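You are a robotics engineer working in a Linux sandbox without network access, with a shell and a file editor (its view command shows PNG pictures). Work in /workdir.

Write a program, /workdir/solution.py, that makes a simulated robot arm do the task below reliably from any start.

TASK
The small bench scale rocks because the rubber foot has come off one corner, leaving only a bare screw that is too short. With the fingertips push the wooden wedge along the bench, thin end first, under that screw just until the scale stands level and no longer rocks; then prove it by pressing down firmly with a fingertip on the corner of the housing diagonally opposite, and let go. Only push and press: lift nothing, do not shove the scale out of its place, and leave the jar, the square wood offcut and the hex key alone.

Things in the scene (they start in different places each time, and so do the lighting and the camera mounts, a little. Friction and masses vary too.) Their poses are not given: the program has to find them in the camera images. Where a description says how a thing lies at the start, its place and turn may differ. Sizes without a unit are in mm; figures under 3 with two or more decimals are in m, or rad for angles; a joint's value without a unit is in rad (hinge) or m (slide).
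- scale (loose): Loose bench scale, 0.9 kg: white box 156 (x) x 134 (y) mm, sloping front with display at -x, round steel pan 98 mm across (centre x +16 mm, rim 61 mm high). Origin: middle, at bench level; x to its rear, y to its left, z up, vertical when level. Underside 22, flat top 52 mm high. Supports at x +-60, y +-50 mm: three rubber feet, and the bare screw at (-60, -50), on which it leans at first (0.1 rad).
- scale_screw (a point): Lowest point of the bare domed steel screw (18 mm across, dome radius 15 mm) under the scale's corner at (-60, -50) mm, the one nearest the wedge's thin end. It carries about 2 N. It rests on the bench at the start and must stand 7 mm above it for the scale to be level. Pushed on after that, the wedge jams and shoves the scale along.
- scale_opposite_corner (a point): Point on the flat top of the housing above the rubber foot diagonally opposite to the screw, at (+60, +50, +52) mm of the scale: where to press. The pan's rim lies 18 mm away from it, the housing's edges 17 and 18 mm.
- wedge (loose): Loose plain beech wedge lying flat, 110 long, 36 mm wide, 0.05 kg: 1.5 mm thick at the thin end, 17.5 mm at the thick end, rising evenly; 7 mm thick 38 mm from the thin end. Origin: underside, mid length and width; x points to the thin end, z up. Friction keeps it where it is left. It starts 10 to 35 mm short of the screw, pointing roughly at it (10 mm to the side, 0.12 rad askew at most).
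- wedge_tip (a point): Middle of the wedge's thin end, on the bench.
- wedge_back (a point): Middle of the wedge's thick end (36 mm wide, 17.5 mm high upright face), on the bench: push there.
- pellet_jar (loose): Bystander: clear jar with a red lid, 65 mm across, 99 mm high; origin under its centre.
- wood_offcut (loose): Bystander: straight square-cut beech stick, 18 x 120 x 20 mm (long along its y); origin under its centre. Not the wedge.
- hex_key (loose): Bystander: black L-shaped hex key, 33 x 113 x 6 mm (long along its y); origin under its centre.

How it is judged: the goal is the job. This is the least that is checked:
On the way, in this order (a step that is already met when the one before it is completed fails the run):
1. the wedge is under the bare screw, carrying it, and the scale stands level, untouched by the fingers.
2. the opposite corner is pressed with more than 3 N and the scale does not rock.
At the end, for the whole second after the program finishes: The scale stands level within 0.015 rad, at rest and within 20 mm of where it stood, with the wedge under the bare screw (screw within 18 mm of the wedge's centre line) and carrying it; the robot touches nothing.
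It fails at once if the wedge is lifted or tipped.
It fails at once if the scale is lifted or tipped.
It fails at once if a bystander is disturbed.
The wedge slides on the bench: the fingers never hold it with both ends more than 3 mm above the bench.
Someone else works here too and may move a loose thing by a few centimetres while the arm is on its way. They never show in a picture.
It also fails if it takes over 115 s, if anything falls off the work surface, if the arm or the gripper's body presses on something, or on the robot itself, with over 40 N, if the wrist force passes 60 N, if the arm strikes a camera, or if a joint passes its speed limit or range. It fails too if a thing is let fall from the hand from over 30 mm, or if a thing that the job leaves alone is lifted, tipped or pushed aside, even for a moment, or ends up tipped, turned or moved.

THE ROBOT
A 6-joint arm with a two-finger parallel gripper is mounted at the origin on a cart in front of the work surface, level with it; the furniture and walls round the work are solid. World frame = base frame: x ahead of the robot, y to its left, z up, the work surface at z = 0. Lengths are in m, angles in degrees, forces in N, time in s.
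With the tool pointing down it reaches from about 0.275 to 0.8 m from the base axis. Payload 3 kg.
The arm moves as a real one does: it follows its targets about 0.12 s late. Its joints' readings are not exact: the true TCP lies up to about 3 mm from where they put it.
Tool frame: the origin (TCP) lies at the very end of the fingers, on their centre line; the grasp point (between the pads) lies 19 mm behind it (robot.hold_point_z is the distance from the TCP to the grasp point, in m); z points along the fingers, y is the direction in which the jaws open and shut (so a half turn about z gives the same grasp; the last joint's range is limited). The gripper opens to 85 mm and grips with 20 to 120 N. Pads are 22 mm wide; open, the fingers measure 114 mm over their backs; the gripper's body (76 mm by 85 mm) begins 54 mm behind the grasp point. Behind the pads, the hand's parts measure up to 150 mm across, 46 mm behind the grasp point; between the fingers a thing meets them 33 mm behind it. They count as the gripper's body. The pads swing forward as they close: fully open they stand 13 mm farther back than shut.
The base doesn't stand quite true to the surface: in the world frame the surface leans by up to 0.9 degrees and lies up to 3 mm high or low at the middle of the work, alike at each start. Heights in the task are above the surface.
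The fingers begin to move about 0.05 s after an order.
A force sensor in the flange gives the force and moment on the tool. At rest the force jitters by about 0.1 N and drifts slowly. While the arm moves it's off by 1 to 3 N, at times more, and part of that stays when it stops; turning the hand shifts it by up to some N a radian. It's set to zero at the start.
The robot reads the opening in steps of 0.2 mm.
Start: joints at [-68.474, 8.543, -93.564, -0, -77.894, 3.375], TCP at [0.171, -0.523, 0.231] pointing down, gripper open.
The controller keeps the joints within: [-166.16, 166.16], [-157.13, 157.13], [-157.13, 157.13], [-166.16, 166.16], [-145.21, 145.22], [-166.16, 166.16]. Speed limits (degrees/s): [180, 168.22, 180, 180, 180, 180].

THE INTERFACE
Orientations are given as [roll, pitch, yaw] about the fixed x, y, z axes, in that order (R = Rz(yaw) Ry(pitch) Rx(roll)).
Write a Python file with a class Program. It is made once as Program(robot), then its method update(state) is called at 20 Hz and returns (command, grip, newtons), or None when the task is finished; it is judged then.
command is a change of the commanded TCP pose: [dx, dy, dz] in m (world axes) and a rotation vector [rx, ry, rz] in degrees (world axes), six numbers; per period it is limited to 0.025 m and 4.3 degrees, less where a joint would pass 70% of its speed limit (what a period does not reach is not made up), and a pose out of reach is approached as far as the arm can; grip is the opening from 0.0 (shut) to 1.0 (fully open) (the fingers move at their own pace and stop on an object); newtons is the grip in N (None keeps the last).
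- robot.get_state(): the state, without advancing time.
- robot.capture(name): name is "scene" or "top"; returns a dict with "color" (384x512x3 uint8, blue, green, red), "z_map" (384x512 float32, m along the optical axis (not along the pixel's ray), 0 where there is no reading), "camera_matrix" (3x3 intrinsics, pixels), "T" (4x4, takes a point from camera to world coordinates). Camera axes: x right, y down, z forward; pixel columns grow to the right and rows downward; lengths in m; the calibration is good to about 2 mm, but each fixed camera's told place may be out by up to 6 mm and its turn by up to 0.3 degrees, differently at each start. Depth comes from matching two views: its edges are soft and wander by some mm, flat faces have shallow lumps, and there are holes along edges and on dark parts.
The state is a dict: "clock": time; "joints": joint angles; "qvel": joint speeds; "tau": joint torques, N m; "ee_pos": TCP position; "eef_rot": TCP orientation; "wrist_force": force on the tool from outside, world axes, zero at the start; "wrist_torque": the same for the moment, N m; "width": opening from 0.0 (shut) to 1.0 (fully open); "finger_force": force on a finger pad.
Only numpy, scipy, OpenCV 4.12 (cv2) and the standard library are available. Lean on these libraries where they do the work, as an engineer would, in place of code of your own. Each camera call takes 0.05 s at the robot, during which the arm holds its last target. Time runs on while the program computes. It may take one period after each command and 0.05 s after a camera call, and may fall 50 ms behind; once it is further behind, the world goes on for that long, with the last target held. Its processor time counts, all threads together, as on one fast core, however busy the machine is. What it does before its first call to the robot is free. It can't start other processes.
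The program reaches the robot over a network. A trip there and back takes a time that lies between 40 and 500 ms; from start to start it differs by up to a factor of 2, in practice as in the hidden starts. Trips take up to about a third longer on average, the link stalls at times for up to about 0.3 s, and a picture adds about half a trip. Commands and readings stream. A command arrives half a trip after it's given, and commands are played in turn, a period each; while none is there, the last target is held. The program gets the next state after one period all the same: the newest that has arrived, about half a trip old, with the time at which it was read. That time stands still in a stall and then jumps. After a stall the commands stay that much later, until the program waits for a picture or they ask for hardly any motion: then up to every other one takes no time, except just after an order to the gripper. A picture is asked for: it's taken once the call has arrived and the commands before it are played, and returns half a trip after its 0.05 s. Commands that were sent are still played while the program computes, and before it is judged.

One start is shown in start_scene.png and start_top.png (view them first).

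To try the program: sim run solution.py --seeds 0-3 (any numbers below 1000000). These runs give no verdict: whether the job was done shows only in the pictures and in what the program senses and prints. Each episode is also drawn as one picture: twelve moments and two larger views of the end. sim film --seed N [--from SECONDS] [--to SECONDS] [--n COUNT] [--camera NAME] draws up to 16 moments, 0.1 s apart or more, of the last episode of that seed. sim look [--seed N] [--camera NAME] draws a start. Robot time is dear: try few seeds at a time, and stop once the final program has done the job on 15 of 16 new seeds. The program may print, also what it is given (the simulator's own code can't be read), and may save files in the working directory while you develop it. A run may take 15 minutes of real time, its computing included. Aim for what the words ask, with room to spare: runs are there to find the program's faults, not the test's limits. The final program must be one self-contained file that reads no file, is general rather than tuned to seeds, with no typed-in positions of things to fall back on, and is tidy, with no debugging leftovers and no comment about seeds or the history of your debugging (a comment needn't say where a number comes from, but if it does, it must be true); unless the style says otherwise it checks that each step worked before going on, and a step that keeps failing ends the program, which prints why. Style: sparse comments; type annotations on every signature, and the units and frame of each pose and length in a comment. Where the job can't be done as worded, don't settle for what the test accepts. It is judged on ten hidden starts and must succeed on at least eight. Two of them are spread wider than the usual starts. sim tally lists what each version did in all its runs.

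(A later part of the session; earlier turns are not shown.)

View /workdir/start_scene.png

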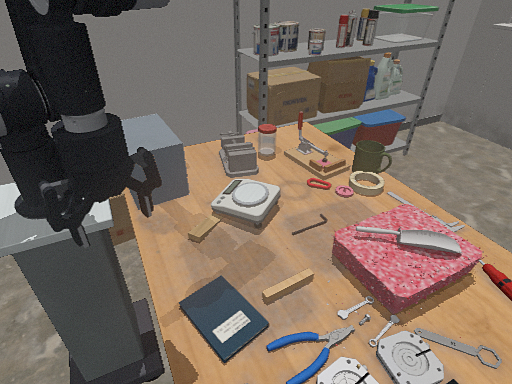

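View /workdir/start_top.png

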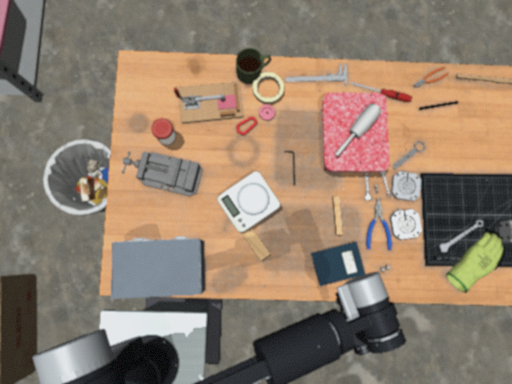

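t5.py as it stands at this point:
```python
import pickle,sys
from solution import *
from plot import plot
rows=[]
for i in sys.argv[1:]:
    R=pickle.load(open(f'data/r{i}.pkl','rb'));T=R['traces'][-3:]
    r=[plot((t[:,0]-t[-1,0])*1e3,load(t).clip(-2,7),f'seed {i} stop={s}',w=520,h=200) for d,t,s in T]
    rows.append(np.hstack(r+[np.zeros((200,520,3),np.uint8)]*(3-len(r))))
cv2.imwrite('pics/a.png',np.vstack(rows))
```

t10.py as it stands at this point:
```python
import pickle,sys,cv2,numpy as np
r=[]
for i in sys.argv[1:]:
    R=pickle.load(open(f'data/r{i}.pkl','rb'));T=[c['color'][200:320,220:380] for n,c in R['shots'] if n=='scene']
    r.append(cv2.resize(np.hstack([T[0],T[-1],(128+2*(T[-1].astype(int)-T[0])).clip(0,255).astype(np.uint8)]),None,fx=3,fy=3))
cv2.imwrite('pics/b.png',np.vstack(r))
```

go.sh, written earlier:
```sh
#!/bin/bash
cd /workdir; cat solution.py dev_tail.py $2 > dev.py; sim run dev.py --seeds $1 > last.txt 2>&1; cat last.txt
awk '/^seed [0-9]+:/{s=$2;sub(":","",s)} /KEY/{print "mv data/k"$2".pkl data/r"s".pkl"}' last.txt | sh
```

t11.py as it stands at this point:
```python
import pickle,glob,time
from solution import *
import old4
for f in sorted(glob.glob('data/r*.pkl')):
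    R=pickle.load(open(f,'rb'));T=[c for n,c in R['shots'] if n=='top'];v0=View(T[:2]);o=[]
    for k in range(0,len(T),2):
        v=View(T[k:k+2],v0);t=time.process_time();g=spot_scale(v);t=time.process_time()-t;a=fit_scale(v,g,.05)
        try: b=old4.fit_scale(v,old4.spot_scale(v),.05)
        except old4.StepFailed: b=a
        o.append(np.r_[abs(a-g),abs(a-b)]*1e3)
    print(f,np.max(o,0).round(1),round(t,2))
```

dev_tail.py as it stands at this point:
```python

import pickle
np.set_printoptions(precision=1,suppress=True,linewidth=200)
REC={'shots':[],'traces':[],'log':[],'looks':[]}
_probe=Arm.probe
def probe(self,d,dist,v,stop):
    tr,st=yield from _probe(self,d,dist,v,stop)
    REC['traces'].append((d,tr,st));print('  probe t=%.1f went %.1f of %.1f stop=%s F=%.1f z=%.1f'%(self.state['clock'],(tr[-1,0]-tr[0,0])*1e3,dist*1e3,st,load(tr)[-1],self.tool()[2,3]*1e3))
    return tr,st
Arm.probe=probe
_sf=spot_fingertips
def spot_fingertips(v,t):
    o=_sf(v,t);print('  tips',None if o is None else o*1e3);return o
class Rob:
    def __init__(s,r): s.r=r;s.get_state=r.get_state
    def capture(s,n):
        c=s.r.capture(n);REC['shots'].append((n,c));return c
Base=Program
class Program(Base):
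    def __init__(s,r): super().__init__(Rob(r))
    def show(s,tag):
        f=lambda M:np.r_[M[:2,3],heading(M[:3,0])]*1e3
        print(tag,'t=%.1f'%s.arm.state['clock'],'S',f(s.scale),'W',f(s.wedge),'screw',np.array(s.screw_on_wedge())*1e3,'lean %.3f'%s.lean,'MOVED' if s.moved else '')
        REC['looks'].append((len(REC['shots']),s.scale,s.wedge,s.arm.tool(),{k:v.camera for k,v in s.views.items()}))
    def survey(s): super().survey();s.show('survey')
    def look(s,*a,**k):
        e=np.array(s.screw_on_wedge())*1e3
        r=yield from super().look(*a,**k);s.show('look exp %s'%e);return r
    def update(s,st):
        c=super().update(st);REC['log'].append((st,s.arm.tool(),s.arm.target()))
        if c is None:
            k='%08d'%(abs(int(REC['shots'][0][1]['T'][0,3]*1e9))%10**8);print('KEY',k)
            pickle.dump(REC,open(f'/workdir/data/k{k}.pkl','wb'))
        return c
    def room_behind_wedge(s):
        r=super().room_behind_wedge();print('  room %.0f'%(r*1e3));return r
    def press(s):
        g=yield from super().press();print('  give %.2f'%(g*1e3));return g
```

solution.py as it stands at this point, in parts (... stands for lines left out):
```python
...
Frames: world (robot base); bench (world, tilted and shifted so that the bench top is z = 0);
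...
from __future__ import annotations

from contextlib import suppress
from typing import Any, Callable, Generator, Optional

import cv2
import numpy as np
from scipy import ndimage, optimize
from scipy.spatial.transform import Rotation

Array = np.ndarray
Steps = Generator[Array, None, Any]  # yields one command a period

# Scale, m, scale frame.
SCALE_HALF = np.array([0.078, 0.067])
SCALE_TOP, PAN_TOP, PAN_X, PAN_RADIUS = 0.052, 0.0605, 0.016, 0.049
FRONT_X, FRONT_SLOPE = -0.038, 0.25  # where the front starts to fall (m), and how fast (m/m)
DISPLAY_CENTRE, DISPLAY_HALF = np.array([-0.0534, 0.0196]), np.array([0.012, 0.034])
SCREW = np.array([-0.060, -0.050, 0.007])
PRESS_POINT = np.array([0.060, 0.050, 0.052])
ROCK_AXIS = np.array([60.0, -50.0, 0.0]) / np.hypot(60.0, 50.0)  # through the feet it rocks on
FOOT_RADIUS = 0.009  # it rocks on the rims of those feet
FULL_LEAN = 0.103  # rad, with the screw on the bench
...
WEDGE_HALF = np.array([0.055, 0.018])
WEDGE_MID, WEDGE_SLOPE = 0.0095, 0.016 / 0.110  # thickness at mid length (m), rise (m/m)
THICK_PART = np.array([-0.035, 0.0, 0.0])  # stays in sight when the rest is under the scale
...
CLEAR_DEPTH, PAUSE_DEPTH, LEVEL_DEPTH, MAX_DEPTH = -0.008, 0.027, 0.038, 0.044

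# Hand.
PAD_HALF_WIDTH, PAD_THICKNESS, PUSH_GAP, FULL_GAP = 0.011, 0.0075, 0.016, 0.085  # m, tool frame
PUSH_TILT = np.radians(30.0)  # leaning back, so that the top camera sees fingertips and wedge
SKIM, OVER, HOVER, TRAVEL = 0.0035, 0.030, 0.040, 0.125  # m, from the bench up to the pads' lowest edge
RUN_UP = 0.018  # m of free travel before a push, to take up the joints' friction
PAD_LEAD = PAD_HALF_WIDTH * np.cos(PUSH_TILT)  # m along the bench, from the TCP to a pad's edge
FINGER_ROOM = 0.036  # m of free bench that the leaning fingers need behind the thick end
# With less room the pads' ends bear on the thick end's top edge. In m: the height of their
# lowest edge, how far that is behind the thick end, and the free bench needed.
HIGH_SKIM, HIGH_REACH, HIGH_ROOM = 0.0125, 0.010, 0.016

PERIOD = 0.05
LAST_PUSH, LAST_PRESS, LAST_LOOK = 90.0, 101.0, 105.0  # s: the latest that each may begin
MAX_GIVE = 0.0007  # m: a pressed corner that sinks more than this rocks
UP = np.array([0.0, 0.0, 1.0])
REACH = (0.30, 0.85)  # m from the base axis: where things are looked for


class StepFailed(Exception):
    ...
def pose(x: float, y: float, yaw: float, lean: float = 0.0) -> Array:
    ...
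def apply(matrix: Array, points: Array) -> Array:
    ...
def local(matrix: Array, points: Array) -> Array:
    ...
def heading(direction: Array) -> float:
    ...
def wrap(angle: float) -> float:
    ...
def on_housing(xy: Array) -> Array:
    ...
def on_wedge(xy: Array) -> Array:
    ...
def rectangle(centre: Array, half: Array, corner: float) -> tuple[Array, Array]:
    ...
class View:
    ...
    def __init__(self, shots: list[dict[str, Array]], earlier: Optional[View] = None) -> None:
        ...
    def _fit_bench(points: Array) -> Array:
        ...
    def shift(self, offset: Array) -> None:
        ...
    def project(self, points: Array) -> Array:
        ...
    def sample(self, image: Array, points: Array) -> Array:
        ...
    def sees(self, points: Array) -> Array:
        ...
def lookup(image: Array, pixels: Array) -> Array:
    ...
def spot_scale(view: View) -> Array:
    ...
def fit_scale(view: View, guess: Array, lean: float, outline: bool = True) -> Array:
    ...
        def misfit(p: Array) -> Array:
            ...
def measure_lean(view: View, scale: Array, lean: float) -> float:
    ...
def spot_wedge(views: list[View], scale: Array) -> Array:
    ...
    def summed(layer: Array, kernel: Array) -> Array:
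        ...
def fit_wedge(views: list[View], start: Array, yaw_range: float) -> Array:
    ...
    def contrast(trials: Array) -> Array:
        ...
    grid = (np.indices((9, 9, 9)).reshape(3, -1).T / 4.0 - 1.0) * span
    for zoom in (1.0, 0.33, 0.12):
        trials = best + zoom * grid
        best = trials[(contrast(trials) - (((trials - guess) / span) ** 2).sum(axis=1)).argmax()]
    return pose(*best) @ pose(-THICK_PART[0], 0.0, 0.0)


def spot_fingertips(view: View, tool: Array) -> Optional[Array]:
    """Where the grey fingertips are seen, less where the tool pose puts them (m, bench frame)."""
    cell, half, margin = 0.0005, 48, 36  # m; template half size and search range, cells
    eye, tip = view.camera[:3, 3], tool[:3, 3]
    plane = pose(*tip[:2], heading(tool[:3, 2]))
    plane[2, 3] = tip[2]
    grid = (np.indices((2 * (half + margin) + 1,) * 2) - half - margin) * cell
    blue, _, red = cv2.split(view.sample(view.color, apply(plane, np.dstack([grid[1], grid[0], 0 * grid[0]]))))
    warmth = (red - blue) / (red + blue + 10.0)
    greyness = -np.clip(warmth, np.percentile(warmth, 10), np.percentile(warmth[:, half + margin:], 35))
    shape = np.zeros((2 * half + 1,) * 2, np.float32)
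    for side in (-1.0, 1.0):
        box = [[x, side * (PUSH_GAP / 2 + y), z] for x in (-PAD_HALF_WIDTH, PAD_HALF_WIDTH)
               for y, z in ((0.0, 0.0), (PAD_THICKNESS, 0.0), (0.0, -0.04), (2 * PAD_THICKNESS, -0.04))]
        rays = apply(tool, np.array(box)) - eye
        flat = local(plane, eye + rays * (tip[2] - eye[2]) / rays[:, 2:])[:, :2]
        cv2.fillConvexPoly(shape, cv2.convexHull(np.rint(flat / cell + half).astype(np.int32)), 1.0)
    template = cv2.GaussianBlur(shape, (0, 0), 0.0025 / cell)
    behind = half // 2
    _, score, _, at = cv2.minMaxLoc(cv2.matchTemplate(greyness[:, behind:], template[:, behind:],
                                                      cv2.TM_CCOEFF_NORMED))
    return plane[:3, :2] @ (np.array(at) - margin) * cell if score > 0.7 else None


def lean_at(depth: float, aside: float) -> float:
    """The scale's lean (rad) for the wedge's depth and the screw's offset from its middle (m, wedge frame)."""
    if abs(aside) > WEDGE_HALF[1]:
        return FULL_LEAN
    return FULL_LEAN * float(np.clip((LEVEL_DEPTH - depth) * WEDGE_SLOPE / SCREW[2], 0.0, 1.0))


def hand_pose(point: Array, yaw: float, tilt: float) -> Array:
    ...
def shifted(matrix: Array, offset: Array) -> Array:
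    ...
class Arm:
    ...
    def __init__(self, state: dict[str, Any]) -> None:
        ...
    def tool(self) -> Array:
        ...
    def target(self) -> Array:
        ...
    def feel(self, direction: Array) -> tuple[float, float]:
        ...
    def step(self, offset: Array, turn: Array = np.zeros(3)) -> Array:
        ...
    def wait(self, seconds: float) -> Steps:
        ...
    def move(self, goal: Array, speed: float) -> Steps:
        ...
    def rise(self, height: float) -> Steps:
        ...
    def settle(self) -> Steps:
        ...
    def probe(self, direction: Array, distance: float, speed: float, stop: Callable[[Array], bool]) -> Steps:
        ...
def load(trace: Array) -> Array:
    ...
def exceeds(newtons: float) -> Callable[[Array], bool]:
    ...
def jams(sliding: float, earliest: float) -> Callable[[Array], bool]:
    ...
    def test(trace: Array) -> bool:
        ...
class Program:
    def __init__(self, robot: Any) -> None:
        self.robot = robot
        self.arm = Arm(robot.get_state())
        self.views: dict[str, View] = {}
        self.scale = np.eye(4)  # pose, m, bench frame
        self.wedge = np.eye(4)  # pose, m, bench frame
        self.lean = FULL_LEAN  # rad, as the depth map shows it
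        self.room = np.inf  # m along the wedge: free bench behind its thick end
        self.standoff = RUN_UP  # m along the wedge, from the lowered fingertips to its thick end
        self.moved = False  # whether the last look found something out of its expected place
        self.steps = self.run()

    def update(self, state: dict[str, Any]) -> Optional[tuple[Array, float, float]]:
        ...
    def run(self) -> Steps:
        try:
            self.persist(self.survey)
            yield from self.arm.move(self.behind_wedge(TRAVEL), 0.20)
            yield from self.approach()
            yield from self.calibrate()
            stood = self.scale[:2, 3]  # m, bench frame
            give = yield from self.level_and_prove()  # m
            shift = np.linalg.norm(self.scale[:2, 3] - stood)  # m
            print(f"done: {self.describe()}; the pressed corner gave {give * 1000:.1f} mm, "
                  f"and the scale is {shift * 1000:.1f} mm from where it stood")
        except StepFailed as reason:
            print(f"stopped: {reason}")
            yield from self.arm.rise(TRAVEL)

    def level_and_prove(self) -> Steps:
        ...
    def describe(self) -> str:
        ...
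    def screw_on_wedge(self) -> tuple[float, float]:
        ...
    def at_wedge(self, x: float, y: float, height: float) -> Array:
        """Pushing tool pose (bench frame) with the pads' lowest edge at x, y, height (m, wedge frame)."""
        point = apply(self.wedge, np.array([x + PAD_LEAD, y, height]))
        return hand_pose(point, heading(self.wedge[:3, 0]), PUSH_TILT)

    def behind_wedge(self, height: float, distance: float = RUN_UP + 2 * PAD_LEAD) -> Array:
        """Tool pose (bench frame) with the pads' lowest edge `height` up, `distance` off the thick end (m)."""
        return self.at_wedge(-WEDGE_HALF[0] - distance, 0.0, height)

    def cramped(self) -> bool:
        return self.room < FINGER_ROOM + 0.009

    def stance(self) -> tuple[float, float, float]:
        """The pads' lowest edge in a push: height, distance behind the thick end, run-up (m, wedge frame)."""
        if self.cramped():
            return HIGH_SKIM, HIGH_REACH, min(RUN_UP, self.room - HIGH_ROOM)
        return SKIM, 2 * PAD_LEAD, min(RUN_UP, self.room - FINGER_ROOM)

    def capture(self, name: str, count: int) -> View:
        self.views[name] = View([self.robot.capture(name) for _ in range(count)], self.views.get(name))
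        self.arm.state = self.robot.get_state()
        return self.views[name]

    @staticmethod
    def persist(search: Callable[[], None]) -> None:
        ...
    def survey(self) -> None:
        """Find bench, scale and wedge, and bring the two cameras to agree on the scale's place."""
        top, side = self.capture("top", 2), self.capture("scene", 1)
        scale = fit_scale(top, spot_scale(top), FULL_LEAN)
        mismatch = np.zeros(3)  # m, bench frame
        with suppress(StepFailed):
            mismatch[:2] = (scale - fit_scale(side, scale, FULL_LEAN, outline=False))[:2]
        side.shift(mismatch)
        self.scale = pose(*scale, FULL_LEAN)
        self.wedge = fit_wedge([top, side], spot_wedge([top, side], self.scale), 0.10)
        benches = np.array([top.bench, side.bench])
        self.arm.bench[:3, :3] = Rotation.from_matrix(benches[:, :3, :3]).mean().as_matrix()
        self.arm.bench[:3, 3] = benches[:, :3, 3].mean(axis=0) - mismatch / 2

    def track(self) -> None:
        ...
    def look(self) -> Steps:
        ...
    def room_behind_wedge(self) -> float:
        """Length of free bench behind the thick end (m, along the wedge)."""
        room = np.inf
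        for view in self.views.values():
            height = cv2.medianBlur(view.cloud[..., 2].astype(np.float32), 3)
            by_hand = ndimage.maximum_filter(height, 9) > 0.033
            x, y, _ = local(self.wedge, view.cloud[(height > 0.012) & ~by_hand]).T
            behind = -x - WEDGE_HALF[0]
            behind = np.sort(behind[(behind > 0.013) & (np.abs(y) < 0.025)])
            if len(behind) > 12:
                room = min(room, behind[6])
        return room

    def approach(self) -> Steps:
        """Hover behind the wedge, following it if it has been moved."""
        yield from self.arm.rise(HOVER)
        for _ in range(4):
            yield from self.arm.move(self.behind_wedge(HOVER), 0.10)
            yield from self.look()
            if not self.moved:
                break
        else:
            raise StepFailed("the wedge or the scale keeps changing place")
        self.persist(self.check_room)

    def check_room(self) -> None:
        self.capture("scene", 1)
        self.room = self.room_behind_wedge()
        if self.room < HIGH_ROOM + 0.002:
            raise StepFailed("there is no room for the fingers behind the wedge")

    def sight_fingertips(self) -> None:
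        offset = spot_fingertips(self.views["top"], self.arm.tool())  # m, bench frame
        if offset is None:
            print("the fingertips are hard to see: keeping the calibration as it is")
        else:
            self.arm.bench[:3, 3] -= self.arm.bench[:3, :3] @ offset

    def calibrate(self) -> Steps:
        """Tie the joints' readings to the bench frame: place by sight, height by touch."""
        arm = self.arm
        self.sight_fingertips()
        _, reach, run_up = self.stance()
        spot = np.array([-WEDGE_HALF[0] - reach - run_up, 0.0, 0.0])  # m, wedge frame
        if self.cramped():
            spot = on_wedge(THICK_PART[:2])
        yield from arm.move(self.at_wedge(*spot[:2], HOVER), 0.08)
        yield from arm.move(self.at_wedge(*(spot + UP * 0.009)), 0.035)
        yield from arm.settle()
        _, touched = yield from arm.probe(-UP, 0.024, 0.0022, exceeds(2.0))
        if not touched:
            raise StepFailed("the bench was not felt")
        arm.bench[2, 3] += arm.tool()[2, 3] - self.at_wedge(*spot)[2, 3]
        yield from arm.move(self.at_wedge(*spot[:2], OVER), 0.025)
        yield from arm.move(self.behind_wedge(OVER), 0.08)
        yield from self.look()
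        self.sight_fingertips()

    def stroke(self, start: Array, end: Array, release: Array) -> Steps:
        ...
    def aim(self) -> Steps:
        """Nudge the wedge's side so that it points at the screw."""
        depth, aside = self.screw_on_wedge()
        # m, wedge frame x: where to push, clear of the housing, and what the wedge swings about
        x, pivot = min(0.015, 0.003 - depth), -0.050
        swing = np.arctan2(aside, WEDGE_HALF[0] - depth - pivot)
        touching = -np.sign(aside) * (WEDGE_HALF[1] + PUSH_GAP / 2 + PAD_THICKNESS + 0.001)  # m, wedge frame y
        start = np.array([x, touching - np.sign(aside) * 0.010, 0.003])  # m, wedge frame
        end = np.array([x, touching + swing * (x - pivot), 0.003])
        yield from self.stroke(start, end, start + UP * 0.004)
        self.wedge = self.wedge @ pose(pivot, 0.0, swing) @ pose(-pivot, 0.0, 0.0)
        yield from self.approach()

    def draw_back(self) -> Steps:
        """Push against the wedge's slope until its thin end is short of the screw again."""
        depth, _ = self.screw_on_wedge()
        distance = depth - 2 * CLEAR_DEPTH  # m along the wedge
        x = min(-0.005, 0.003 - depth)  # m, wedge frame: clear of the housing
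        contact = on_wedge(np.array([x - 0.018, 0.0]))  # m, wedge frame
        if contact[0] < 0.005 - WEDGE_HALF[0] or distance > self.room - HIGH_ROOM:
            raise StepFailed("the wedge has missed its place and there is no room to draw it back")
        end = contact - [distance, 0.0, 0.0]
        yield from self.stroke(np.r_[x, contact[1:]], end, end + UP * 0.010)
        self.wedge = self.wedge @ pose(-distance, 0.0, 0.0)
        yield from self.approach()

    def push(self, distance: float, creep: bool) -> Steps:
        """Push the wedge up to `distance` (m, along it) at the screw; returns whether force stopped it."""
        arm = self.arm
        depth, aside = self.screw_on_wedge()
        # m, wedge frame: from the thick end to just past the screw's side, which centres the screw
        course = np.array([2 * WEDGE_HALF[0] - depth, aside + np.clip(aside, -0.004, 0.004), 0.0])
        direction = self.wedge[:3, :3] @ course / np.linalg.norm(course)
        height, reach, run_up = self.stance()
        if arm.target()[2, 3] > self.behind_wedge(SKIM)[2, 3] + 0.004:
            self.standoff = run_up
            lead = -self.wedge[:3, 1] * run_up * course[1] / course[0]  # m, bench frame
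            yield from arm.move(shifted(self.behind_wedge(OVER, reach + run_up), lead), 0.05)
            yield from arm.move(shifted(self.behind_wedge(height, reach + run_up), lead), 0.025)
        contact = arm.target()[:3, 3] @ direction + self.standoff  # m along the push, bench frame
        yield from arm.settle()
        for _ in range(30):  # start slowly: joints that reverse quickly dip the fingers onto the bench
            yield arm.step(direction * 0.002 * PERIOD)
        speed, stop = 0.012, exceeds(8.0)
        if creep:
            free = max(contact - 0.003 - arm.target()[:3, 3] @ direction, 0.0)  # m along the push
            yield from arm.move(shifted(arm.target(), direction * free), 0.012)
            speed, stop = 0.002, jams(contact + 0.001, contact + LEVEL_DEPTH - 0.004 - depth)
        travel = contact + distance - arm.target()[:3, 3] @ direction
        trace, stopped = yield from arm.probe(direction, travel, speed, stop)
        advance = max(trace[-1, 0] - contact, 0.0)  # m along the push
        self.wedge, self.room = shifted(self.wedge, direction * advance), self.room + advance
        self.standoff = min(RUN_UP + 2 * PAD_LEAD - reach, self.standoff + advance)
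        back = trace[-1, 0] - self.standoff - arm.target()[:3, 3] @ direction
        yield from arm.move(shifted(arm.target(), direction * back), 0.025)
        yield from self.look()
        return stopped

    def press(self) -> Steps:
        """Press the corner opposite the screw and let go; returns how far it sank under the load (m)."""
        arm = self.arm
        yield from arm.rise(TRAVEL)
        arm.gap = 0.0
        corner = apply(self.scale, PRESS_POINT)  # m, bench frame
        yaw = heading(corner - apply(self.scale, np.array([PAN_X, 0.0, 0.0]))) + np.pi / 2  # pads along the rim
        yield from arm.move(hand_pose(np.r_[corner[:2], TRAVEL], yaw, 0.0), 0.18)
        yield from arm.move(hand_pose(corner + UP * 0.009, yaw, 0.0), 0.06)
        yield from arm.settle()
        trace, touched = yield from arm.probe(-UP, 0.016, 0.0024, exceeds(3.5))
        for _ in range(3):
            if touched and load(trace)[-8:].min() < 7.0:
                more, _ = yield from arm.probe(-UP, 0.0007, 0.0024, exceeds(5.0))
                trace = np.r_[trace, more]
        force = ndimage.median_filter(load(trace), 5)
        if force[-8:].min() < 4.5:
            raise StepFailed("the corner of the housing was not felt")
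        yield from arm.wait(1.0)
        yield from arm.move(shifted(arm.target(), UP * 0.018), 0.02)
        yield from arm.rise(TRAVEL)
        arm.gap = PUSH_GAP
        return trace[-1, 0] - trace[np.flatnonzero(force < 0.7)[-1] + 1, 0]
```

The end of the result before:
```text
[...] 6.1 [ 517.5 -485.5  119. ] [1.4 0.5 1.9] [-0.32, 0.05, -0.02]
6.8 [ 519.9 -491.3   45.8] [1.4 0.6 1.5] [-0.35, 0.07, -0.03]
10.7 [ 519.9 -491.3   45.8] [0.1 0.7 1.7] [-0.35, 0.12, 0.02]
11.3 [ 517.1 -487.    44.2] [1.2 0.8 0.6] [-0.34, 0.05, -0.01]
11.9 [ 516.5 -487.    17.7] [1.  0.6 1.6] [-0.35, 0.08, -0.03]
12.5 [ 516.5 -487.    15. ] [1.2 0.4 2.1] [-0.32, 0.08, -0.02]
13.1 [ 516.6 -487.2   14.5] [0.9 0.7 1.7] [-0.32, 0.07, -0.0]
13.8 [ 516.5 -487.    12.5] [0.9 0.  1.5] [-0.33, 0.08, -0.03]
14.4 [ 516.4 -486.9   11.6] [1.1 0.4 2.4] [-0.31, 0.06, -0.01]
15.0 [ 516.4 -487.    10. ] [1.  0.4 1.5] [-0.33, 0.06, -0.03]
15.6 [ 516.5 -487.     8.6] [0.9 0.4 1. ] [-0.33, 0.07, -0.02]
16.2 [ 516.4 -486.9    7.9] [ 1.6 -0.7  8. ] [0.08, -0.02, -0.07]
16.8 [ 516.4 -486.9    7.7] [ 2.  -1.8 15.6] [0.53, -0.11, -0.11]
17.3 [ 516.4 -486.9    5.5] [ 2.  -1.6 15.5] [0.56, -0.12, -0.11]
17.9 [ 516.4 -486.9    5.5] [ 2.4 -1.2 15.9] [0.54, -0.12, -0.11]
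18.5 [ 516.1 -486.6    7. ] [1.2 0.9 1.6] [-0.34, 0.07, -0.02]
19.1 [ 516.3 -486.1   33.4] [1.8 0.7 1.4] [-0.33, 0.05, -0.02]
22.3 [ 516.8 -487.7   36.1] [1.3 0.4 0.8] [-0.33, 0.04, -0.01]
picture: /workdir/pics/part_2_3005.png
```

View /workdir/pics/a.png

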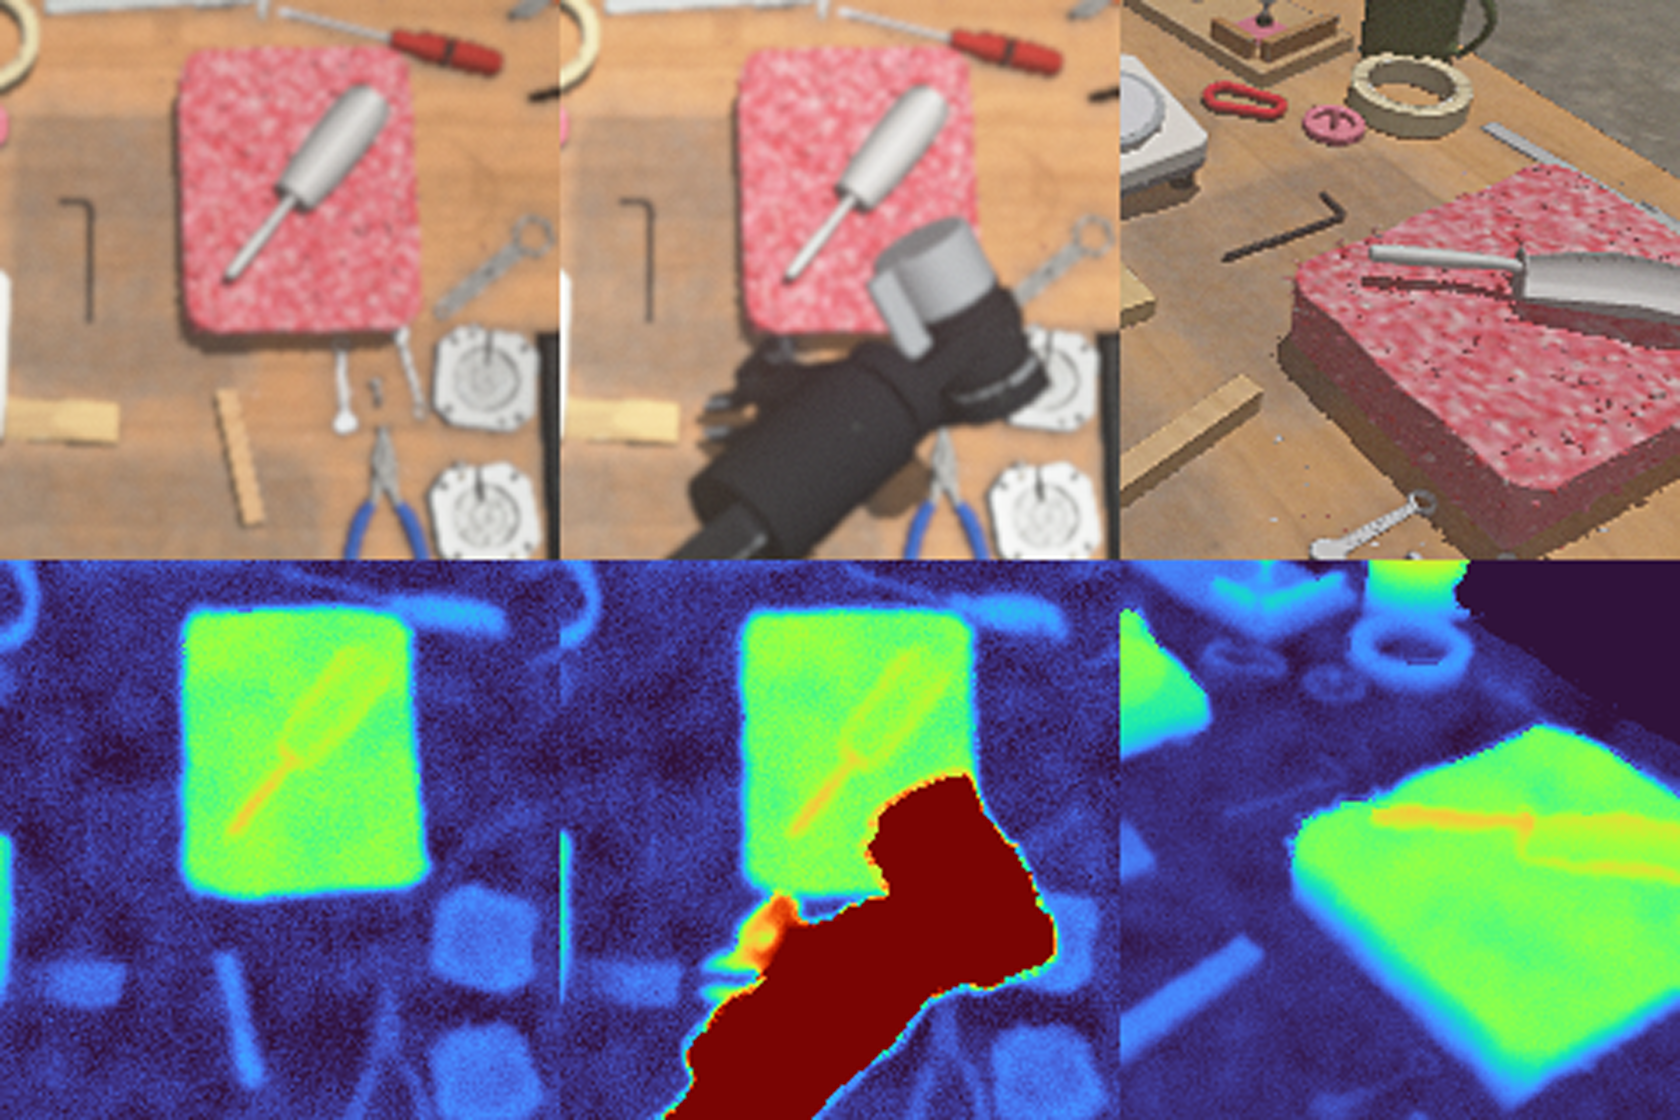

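```bash
cd /workdir; cp solution.py old5.py; cat > build6.py <<'E'
s=open('solution.py').read()
def rep(a,b,n=1):
    global s
    assert s.count(a)==n,(a,s.count(a))
    s=s.replace(a,b)
def span(a,b,t):
    global s
    i=s.index(a);j=s.index(b,i);s=s[:i]+t+s[j:]
rep("from scipy.spatial.transform","from scipy.spatial import KDTree\nfrom scipy.spatial.transform")
rep('''
PERIOD = 0.05''','''KNUCKLES = np.array([[x, y, z] for x in (-0.019, 0.019) for y in (-0.066, 0.066)
                     for z in (-0.065, -0.105)])  # m, tool frame
BERTH = 0.040  # m from the knuckles to anything tall: wide, as clear walls do not show

PERIOD = 0.05''')
rep("def spot_fingertips(view: View, tool: Array)","def spot_fingertips(view: View, tool: Array, gap: float)")
rep('''"""Where the grey fingertips are seen, less where the tool pose puts them (m, bench frame)."""''','''"""Where the fingertips, `gap` apart, are seen, less where the tool pose puts them (m, bench frame)."""''')
rep("side * (PUSH_GAP / 2 + y)","side * (gap / 2 + y)")
rep("self.arm.tool())  # m, bench","self.arm.tool(), self.arm.gap)  # m, bench")
rep("WEDGE_HALF[1] + PUSH_GAP / 2 + PAD_THICKNESS + 0.001)  # m, wedge frame y","WEDGE_HALF[1] + self.arm.gap / 2 + PAD_THICKNESS)  # m, wedge frame y")
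rep('''def lean_at(''','''def tall_things(view: View, scale: Array) -> Array:
    """x, y of what stands tall on the bench, but for the scale at its pose (m, both bench frame)."""
    height = cv2.medianBlur(view.cloud[..., 2].astype(np.float32), 3)
    by_arm = ndimage.maximum_filter(height, 9) > 0.2
    points = view.cloud[(height > 0.04) & ~by_arm]
    return points[(np.abs(local(scale, points)[:, :2]) > SCALE_HALF + 0.015).any(axis=1), :2]


def lean_at(''')
rep('''        self.room = np.inf ''','''        self.tall = np.zeros((0, 2))  # x, y of obstacles, m, bench frame
        self.skew = 0.0  # rad about z, from the wedge's heading to the hand's
        self.room = np.inf ''')
span("        point = apply(self.wedge, np.array([x + PAD_LEAD","    def cramped",'''        edge = self.wedge @ pose(x, y, self.skew)
        return hand_pose(apply(edge, np.array([PAD_LEAD, 0.0, height])), heading(edge[:3, 0]), PUSH_TILT)

    def behind_wedge(self, height: float, reach: float = 2 * PAD_LEAD, run_up: float = RUN_UP) -> Array:
        """Tool pose (bench frame) `run_up` short of the thick end, the pads' lowest edge `height` up (m).

        The point that will push is `reach` (m) ahead of that edge; on a skewed hand it is a pad's corner.
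        """
        x, y, _ = apply(pose(0.0, 0.0, self.skew), np.array([reach, -np.sign(self.skew) * PAD_THICKNESS, 0.0]))
        return self.at_wedge(-WEDGE_HALF[0] - run_up - x, -y, height)

    def choose_skew(self) -> None:
        """Swing the hand as little as keeps it away from tall things; skewed, it pushes with shut fingers."""
        obstacles, clearance = KDTree(self.tall), {}
        for skew in (self.skew, -0.45, 0.45, -0.65, 0.65, -0.85, 0.85):
            self.skew = skew
            path = [apply(self.behind_wedge(SKIM, run_up=run_up), KNUCKLES)[:, :2]
                    for run_up in np.linspace(RUN_UP, self.screw_on_wedge()[0] - MAX_DEPTH, 8)]
            clearance[skew] = min(obstacles.query(np.concatenate(path))[0].min(), BERTH)
        self.skew = max(clearance, key=clearance.get)
        if clearance[self.skew] < BERTH / 2:
            raise StepFailed("there is no room for the hand behind the wedge")
        self.arm.gap = 0.0 if self.skew else PUSH_GAP

''')
rep('''"""The pads' lowest edge in a push: height, distance behind the thick end, run-up (m, wedge frame)."""''','''"""Height, reach and run-up for a push (m, as in behind_wedge)."""''')
rep('''            self.persist(self.survey)
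''','''            self.persist(self.survey)
            self.choose_skew()
''')
rep('''        for _ in range(4):
            yield from self.arm.move(self.behind_wedge(HOVER)''','''        for _ in range(4):
            self.choose_skew()
            yield from self.arm.move(self.behind_wedge(HOVER)''')
rep("        arm.gap = PUSH_GAP\n","")
rep("reach + run_up)","reach, run_up)",2)
span("        _, reach, run_up = self.stance()\n        spot","        yield from arm.move(self.behind_wedge(OVER), 0.08)",'''        _, reach, run_up = self.stance()
        # Tool pose, bench frame: on the bench behind the wedge, or on the wedge when that is cramped.
        spot = self.at_wedge(*on_wedge(THICK_PART[:2])) if self.cramped() else self.behind_wedge(0.0, reach, run_up)
        yield from arm.move(shifted(spot, UP * (arm.target() - spot)[2, 3]), 0.08)
        yield from arm.move(shifted(spot, UP * 0.009), 0.035)
        yield from arm.settle()
        _, touched = yield from arm.probe(-UP, 0.024, 0.0022, exceeds(2.0))
        if not touched:
            raise StepFailed("the bench was not felt")
        arm.bench[2, 3] += (arm.tool() - spot)[2, 3]
        yield from arm.move(shifted(spot, UP * (self.behind_wedge(OVER) - spot)[2, 3]), 0.025)
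''')
rep("speed, stop = 0.012, exceeds(8.0)","speed, stop = 0.009, exceeds(6.0)")
open('solution.py','w').write(s)
E
python3 build6.py; python3 -m pyflakes solution.py
sed -i 's/def spot_fingertips(v,t):/def spot_fingertips(v,t,g):/; s/_sf(v,t)/_sf(v,t,g)/; s/lean %.3f.%s.lean/lean %.3f skew %.2f'"'"'%(s.lean,s.skew)/' dev_tail.py
cat > t13.py <<'E'
import pickle,glob,time
from solution import *
for f in sorted(glob.glob('data/r*.pkl')):
    R=pickle.load(open(f,'rb'));it=iter(R['shots'])
    rob=type('R',(),dict(get_state=lambda s:R['log'][0][0],capture=lambda s,n:next(it)[1]))()
    p=Program(rob);p.survey();d=KDTree(p.tall).query(apply(p.behind_wedge(SKIM),KNUCKLES)[:,:2])[0].min();t=time.process_time();p.choose_skew();print(f,round(d*1e3),p.skew,round(time.process_time()-t,3))
E
python3 t13.py
cat > hK.py <<'E'
Dev=Program
class Program(Dev):
    def survey(s): super().survey();s.skew=-.65
E
./go.sh 3005; ./go.sh 2001,6 hK.py; python3 t5.py 3005 2001 6; python3 t10.py 3005 2001 6
```

View /workdir/pics/a.png

View /workdir/pics/b.png

```text
seed 3005: stopped at 29.04 s: the arm or the gripper's body pressed on something with over 40 N (gripper body on tub_b_c3) (29.04 s, 2.63 s of it while the program computed)
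  peaks (forces smoothed over 0.04 s; joint_speed as a share of its limit): {'wrist_N': 41.33, 'joint_speed': 0.26}
  printed:
    survey t=2.3 S [ 574.7 -288.2  -31.2] W [ 519.4 -401.8 1525.8] screw [-9.8  9.3] lean 0.103 skew 0.00 
    look exp [-9.8  9.3] t=8.5 S [ 574.8 -288.1  -30.5] W [ 519.9 -404.2 1529.4] screw [-12.3   9.5] lean 0.113 skew 0.00 
      room 85
      tips [ 3.7 -7.2  0. ]
      probe t=17.2 went 7.4 of 24.0 stop=True F=13.8 z=7.6
    look exp [-12.3   9.5] t=20.9 S [ 574.8 -288.1  -30.7] W [ 519.7 -404.3 1533. ] screw [-12.4   9. ] lean 0.112 skew 0.00 
      tips [-0. -1.  0.]
      probe t=28.1 went 15.0 of 54.4 stop=True F=-1.9 z=8.9
seed 3005 drawn, picture: /workdir/pics/film_48_3005.png
1 run
seed 2001: ran (76.27 s, 5.2 s of it while the program computed)
  peaks (forces smoothed over 0.04 s; joint_speed as a share of its limit): {'wrist_N': 28.53, 'joint_speed': 0.28}
  printed:
    survey t=1.7 S [ 498.5 -326.2 -225.2] W [ 411.  -438.4 1406.2] screw [-23.3  -4.9] lean 0.103 skew 0.00 
    look exp [-23.3  -4.9] t=7.0 S [ 498.6 -326.1 -224.1] W [ 412.2 -440.2 1401.4] screw [-24.9  -3.2] lean 0.120 skew -0.65 
      room 31
      tips [0.4 1.8 0. ]
      probe t=19.1 went 16.4 of 24.0 stop=True F=10.5 z=13.5
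    look exp [-24.9  -3.2] t=22.3 S [ 498.6 -326.2 -223.7] W [ 411.9 -440.3 1406.2] screw [-25.   -3.9] lean 0.116 skew -0.65 
      tips [-0.6  2.1  0. ]
      probe t=34.7 went 65.6 of 64.5 stop=False F=2.2 z=18.6
    look exp [26.7 -0.9] t=37.9 S [ 498.3 -326.4 -222.2] W [ 422.3 -387.6 1391.9] screw [28.7 -1.7] lean 0.036 skew -0.65 
      probe t=52.6 went 22.2 of 18.3 stop=True F=3.0 z=9.6
    look exp [41.5 -1.1] t=55.1 S [ 498.4 -325.9 -226.9] W [ 423.  -377.2 1408.3] screw [38.2 -3. ] lean 0.013 skew -0.65 
      probe t=65.9 went 7.6 of 16.0 stop=True F=17.0 z=53.9
      give 0.15
    look exp [38.2 -3. ] t=73.3 S [ 498.4 -325.9 -227.2] W [ 426.6 -377.7 1390.4] screw [38.3  0.9] lean 0.007 skew -0.65 
      room 88
    done: the screw is 38 mm up the wedge and 1 mm off its middle; the pressed corner gave 0.2 mm, and the scale is 0.3 mm from where it stood
    KEY 38326956
seed 6: ran (85.82 s, 5.95 s of it while the program computed)
  peaks (forces smoothed over 0.04 s; joint_speed as a share of its limit): {'wrist_N': 17.86, 'joint_speed': 0.29}
  printed:
    survey t=1.6 S [ 537.5 -286.6 -269.8] W [ 458.7 -390.1 1261.5] screw [-14.8  14.5] lean 0.103 skew 0.00 
    look exp [-14.8  14.5] t=7.4 S [ 537.6 -286.6 -269.7] W [ 458.4 -391.8 1261.5] screw [-16.6  14.6] lean 0.107 skew -0.65 
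      room 79
      tips [ 1.4 -0.2  0. ]
      probe t=18.7 went 14.4 of 24.0 stop=True F=12.9 z=0.9
    look exp [-16.6  14.6] t=21.9 S [ 537.6 -286.6 -270.4] W [ 458.3 -392.1 1256.7] screw [-16.8  15. ] lean 0.120 skew -0.65 
      tips [-1.1 -0.2  0. ]
    look exp [-17.8  -0. ] t=32.3 S [ 537.6 -286.6 -270.7] W [ 455.2 -391.1 1317.3] screw [-17.5   7.3] lean 0.107 skew -0.65 
      room 77
      probe t=44.9 went 60.8 of 59.5 stop=False F=0.7 z=9.7
    look exp [26.7  3.4] t=47.5 S [ 537.3 -286.8 -268.6] W [ 462.5 -348.5 1311.6] screw [25.8  4. ] lean 0.033 skew -0.65 
      probe t=61.7 went 25.0 of 21.2 stop=True F=2.2 z=9.6
    look exp [41.7  2.5] t=64.3 S [ 537.4 -286.1 -275. ] W [ 465.3 -333.1 1311.9] screw [40.2  3.2] lean 0.010 skew -0.65 
      probe t=75.3 went 7.6 of 16.0 stop=True F=16.3 z=53.9
      give 0.09
    look exp [40.2  3.2] t=82.8 S [ 537.4 -286.1 -275.1] W [ 465.5 -333.  1313.2] screw [40.3  3.3] lean 0.012 skew -0.65 
      room 139
    done: the screw is 40 mm up the wedge and 3 mm off its middle; the pressed corner gave 0.1 mm, and the scale is 0.5 mm from where it stood
    KEY 19537636
seed 6 drawn, picture: /workdir/pics/film_50_6.png
seed 2001 drawn, picture: /workdir/pics/film_50_2001.png
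2 run
Traceback (most recent call last):
  File "/workdir/t13.py", line 6, in <module>
    p=Program(rob);p.survey();d=KDTree(p.tall).query(apply(p.behind_wedge(SKIM),KNUCKLES)[:,:2])[0].min();t=time.process_time();p.choose_skew();print(f,round(d*1e3),p.skew,round(time.process_time()-t,3))
                                                                                                                                                        ~~~~~^^^^^^^
OverflowError: cannot convert float infinity to integer
```

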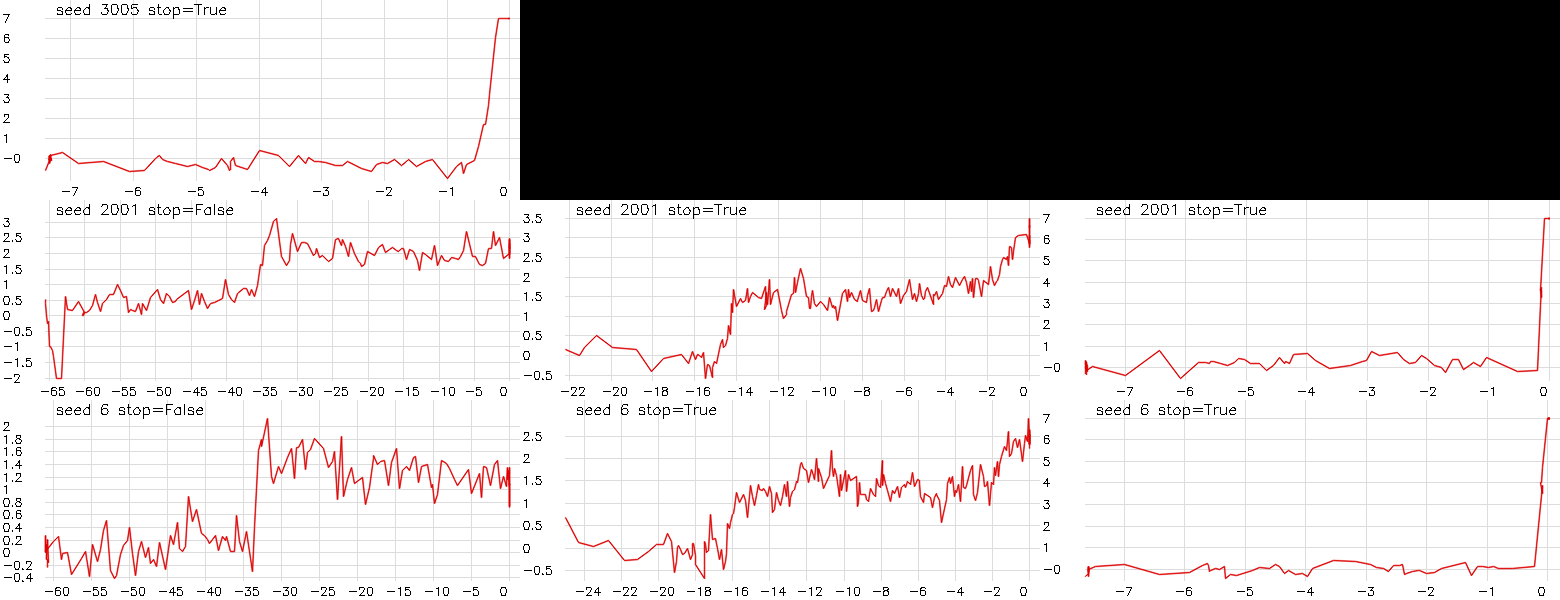

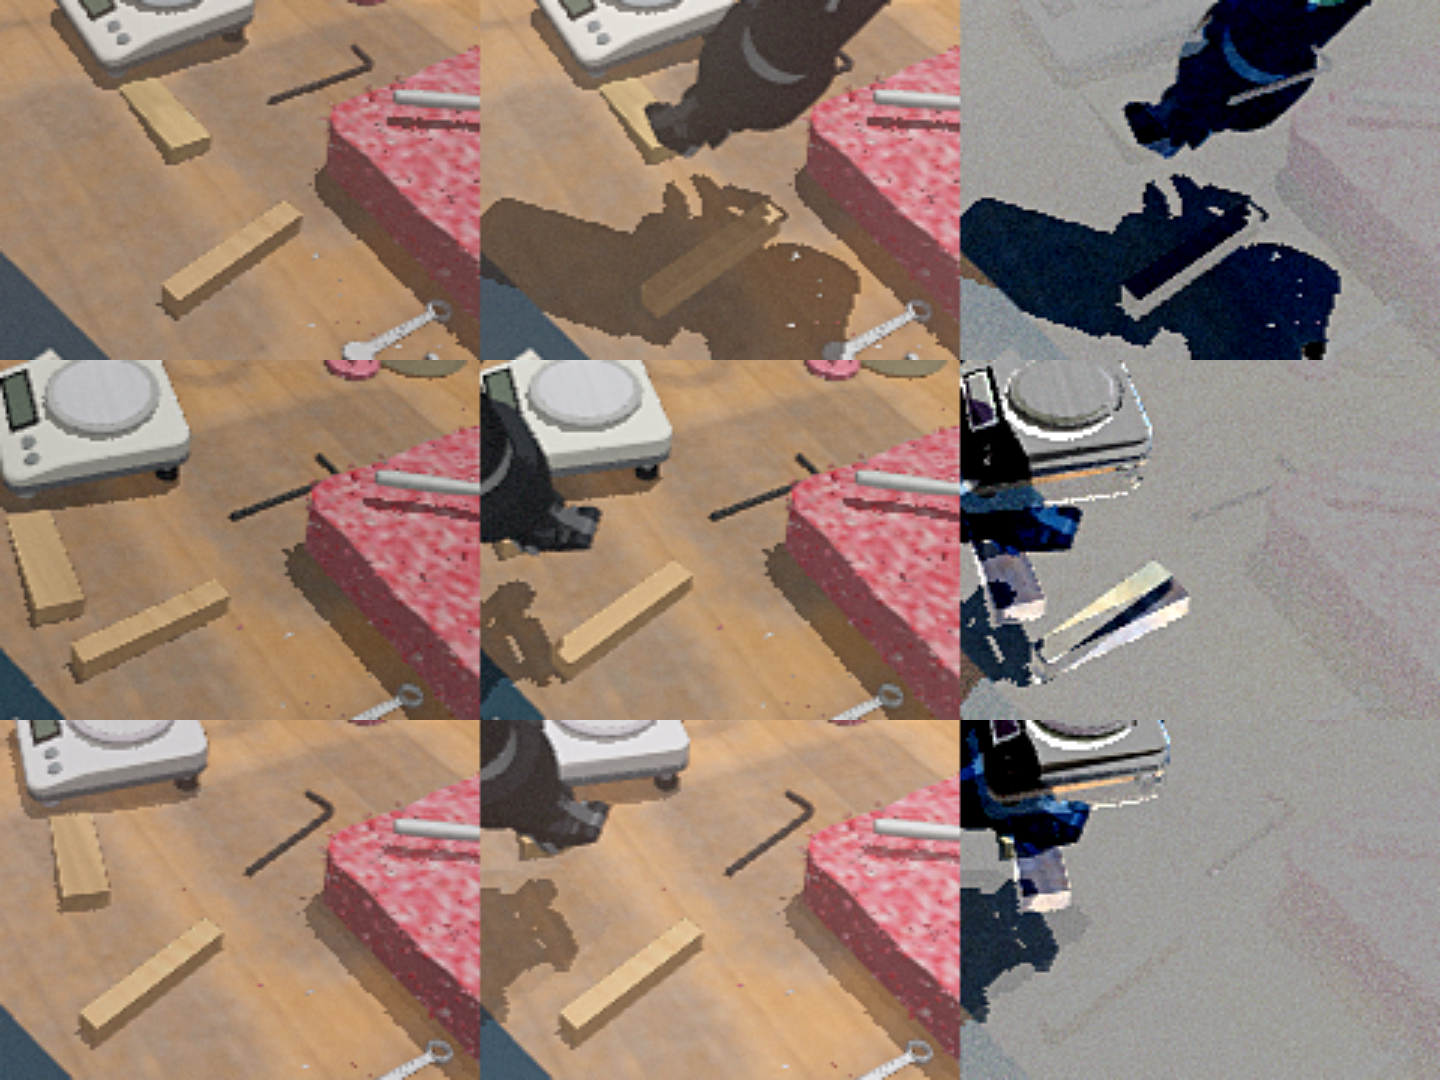

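```bash
cd /workdir; cat > build7.py <<'E'
s=open('solution.py').read()
def rep(a,b,n=1):
    global s
    assert s.count(a)==n,(a,s.count(a))
    s=s.replace(a,b)
def span(a,b,t):
    global s
    i=s.index(a);j=s.index(b,i);s=s[:i]+t+s[j:]
rep("        benches = np.array([top.bench","        self.tall = tall_things(top, self.scale)\n        benches = np.array([top.bench")
rep("FINGER_ROOM = 0.036  # m of free bench that the leaning fingers need","FINGER_ROOM = 0.031  # m that the leaning fingers take up")
rep("and the free bench needed.","and the room taken up.")
rep("0.0125, 0.010, 0.016","0.0125, 0.010, 0.014")
span("    def cramped","    def capture",'''    def spare_room(self, needed: float) -> float:
        """What is left behind the thick end by fingers that, unskewed, take up `needed` (m along the wedge)."""
        return self.room - needed - 2 * PAD_THICKNESS * abs(np.sin(self.skew))

    def cramped(self) -> bool:
        return self.spare_room(FINGER_ROOM) < 0.020

    def stance(self) -> tuple[float, float, float]:
        """Height, reach and run-up for a push (m, as in behind_wedge)."""
        if self.cramped():
            return HIGH_SKIM, HIGH_REACH, 0.3 * self.spare_room(HIGH_ROOM)
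        return SKIM, 2 * PAD_LEAD, min(RUN_UP, 0.45 * self.spare_room(FINGER_ROOM))

''')
rep("if self.room < HIGH_ROOM + 0.002:","if self.spare_room(HIGH_ROOM) < 0.004:")
rep("distance > self.room - HIGH_ROOM","distance > self.spare_room(HIGH_ROOM)")
rep("(np.abs(y) < 0.025)","(np.abs(y) < 0.028)")
open('solution.py','w').write(s)
E
python3 build7.py && python3 t13.py && { ./go.sh 3005; ./go.sh 2001 hK.py; python3 t5.py 3005 2001; python3 t10.py 3005 2001; }
```

View /workdir/pics/b.png

```text
data/r110.pkl 86 0.0 0.008
data/r115.pkl 64 0.0 0.008
data/r117.pkl 151 0.0 0.008
data/r128.pkl 176 0.0 0.007
data/r129.pkl 112 0.0 0.007
data/r134.pkl 44 0.0 0.007
data/r2.pkl 132 0.0 0.008
data/r2001.pkl 134 0.0 0.007
data/r2002.pkl 167 0.0 0.007
data/r3.pkl 161 0.0 0.006
data/r3005.pkl 13 -0.85 0.007
data/r4.pkl 164 0.0 0.007
data/r5.pkl 67 0.0 0.006
data/r6.pkl 105 0.0 0.007
data/r7.pkl 245 0.0 0.007
seed 3005: ran (75.73 s, 5.17 s of it while the program computed)
  peaks (forces smoothed over 0.04 s; joint_speed as a share of its limit): {'wrist_N': 16.92, 'joint_speed': 0.32}
  printed:
    survey t=2.3 S [ 574.7 -288.2  -31.2] W [ 519.4 -401.8 1525.8] screw [-9.8  9.3] lean 0.103 skew 0.00 
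    look exp [-9.8  9.3] t=8.5 S [ 574.8 -288.1  -30.2] W [ 519.4 -404.3 1534.2] screw [-12.3   8.7] lean 0.106 skew -0.85 
      room 87
      tips [ 0.8 -5.8  0. ]
      probe t=17.3 went 7.6 of 24.0 stop=True F=14.2 z=7.4
    look exp [-12.3   8.7] t=21.0 S [ 574.8 -288.1  -30.6] W [ 519.4 -404.2 1534.2] screw [-12.3   8.7] lean 0.104 skew -0.85 
      tips [-0.7  0.1  0. ]
      probe t=32.6 went 55.3 of 54.3 stop=False F=1.2 z=9.6
    look exp [26.6  4.7] t=35.6 S [ 574.7 -288.2  -28.3] W [ 516.8 -367.1 1540.9] screw [24.6  4.5] lean 0.026 skew -0.85 
      probe t=49.5 went 27.2 of 22.4 stop=True F=2.5 z=9.5
    look exp [40.  3.] t=52.7 S [ 574.5 -287.3  -35.4] W [ 516.1 -351.6 1548.4] screw [38.6  3.7] lean -0.007 skew -0.85 
      probe t=64.2 went 7.4 of 16.0 stop=True F=16.3 z=54.1
      give 0.13
    look exp [38.6  3.7] t=72.4 S [ 574.5 -287.3  -34.6] W [ 516.1 -351.4 1552. ] screw [38.8  3.6] lean 0.007 skew -0.85 
      room 141
    done: the screw is 39 mm up the wedge and 4 mm off its middle; the pressed corner gave 0.1 mm, and the scale is 0.8 mm from where it stood
    KEY 38526482
seed 3005 drawn, picture: /workdir/pics/film_51_3005.png
1 run
seed 2001: ran (101.1 s, 8.22 s of it while the program computed)
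  peaks (forces smoothed over 0.04 s; joint_speed as a share of its limit): {'wrist_N': 13.21, 'joint_speed': 0.28}
  printed:
    survey t=1.7 S [ 498.5 -326.2 -225.2] W [ 411.  -438.4 1406.2] screw [-23.3  -4.9] lean 0.103 skew 0.00 
    look exp [-23.3  -4.9] t=7.0 S [ 498.6 -326.1 -224.1] W [ 412.2 -440.2 1401.4] screw [-24.9  -3.2] lean 0.120 skew -0.65 
      room 30
      tips [0.4 1.8 0. ]
      probe t=19.1 went 16.4 of 24.0 stop=True F=10.5 z=13.5
    look exp [-24.9  -3.2] t=22.3 S [ 498.6 -326.2 -223.7] W [ 411.9 -440.3 1406.2] screw [-25.   -3.9] lean 0.116 skew -0.65 
      tips [-0.6  2.1  0. ]
      probe t=33.4 went 52.4 of 51.0 stop=False F=-0.9 z=16.4
    look exp [27.2 -0.9] t=36.4 S [ 495.5 -328.7 -224.9] W [ 421.  -389.5 1389.5] screw [29.2 -0.1] lean 0.112 skew -0.65 
      probe t=51.9 went 24.1 of 17.8 stop=False F=-0.0 z=9.6
    look exp [43.8 -0.1] t=54.4 S [ 494.9 -329.3 -224.6] W [ 424.3 -374.3 1371.7] screw [45.3  1. ] lean 0.103 skew -0.65 
      probe t=60.5 went 9.8 of 3.0 stop=False F=-0.2 z=9.6
    look exp [45.3  1. ] t=63.0 S [ 494.9 -329.3 -224.7] W [ 424.1 -374.2 1361.6] screw [45.5  0.8] lean 0.109 skew -0.65 
      probe t=69.1 went 9.3 of 3.0 stop=False F=-0.0 z=9.6
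    look exp [45.5  0.8] t=71.7 S [ 494.9 -329.3 -224.4] W [ 424.  -374.2 1361.6] screw [45.4  0.7] lean 0.119 skew -0.65 
      probe t=77.7 went 8.4 of 3.0 stop=False F=0.2 z=9.6
    look exp [45.4  0.7] t=80.2 S [ 494.9 -329.3 -225. ] W [ 424.6 -373.6 1349.2] screw [46.2  1.4] lean 0.109 skew -0.65 
      probe t=86.2 went 8.6 of 3.0 stop=False F=-0.3 z=9.6
    look exp [46.2  1.4] t=88.7 S [ 494.9 -329.3 -224.7] W [ 423.8 -373.  1331.7] screw [46.5  0.6] lean 0.109 skew -0.65 
      probe t=94.7 went 9.6 of 3.0 stop=False F=0.2 z=9.6
    look exp [46.5  0.6] t=97.4 S [ 494.9 -329.3 -224.6] W [ 424.  -372.5 1315.9] screw [47.1  0.7] lean 0.108 skew -0.65 
    stopped: out of tries or time before the proof: the screw is 47 mm up the wedge and 1 mm off its middle, and the scale leans 0.11 rad
    KEY 38326956
seed 2001 drawn, picture: /workdir/pics/film_52_2001.png
1 run
```

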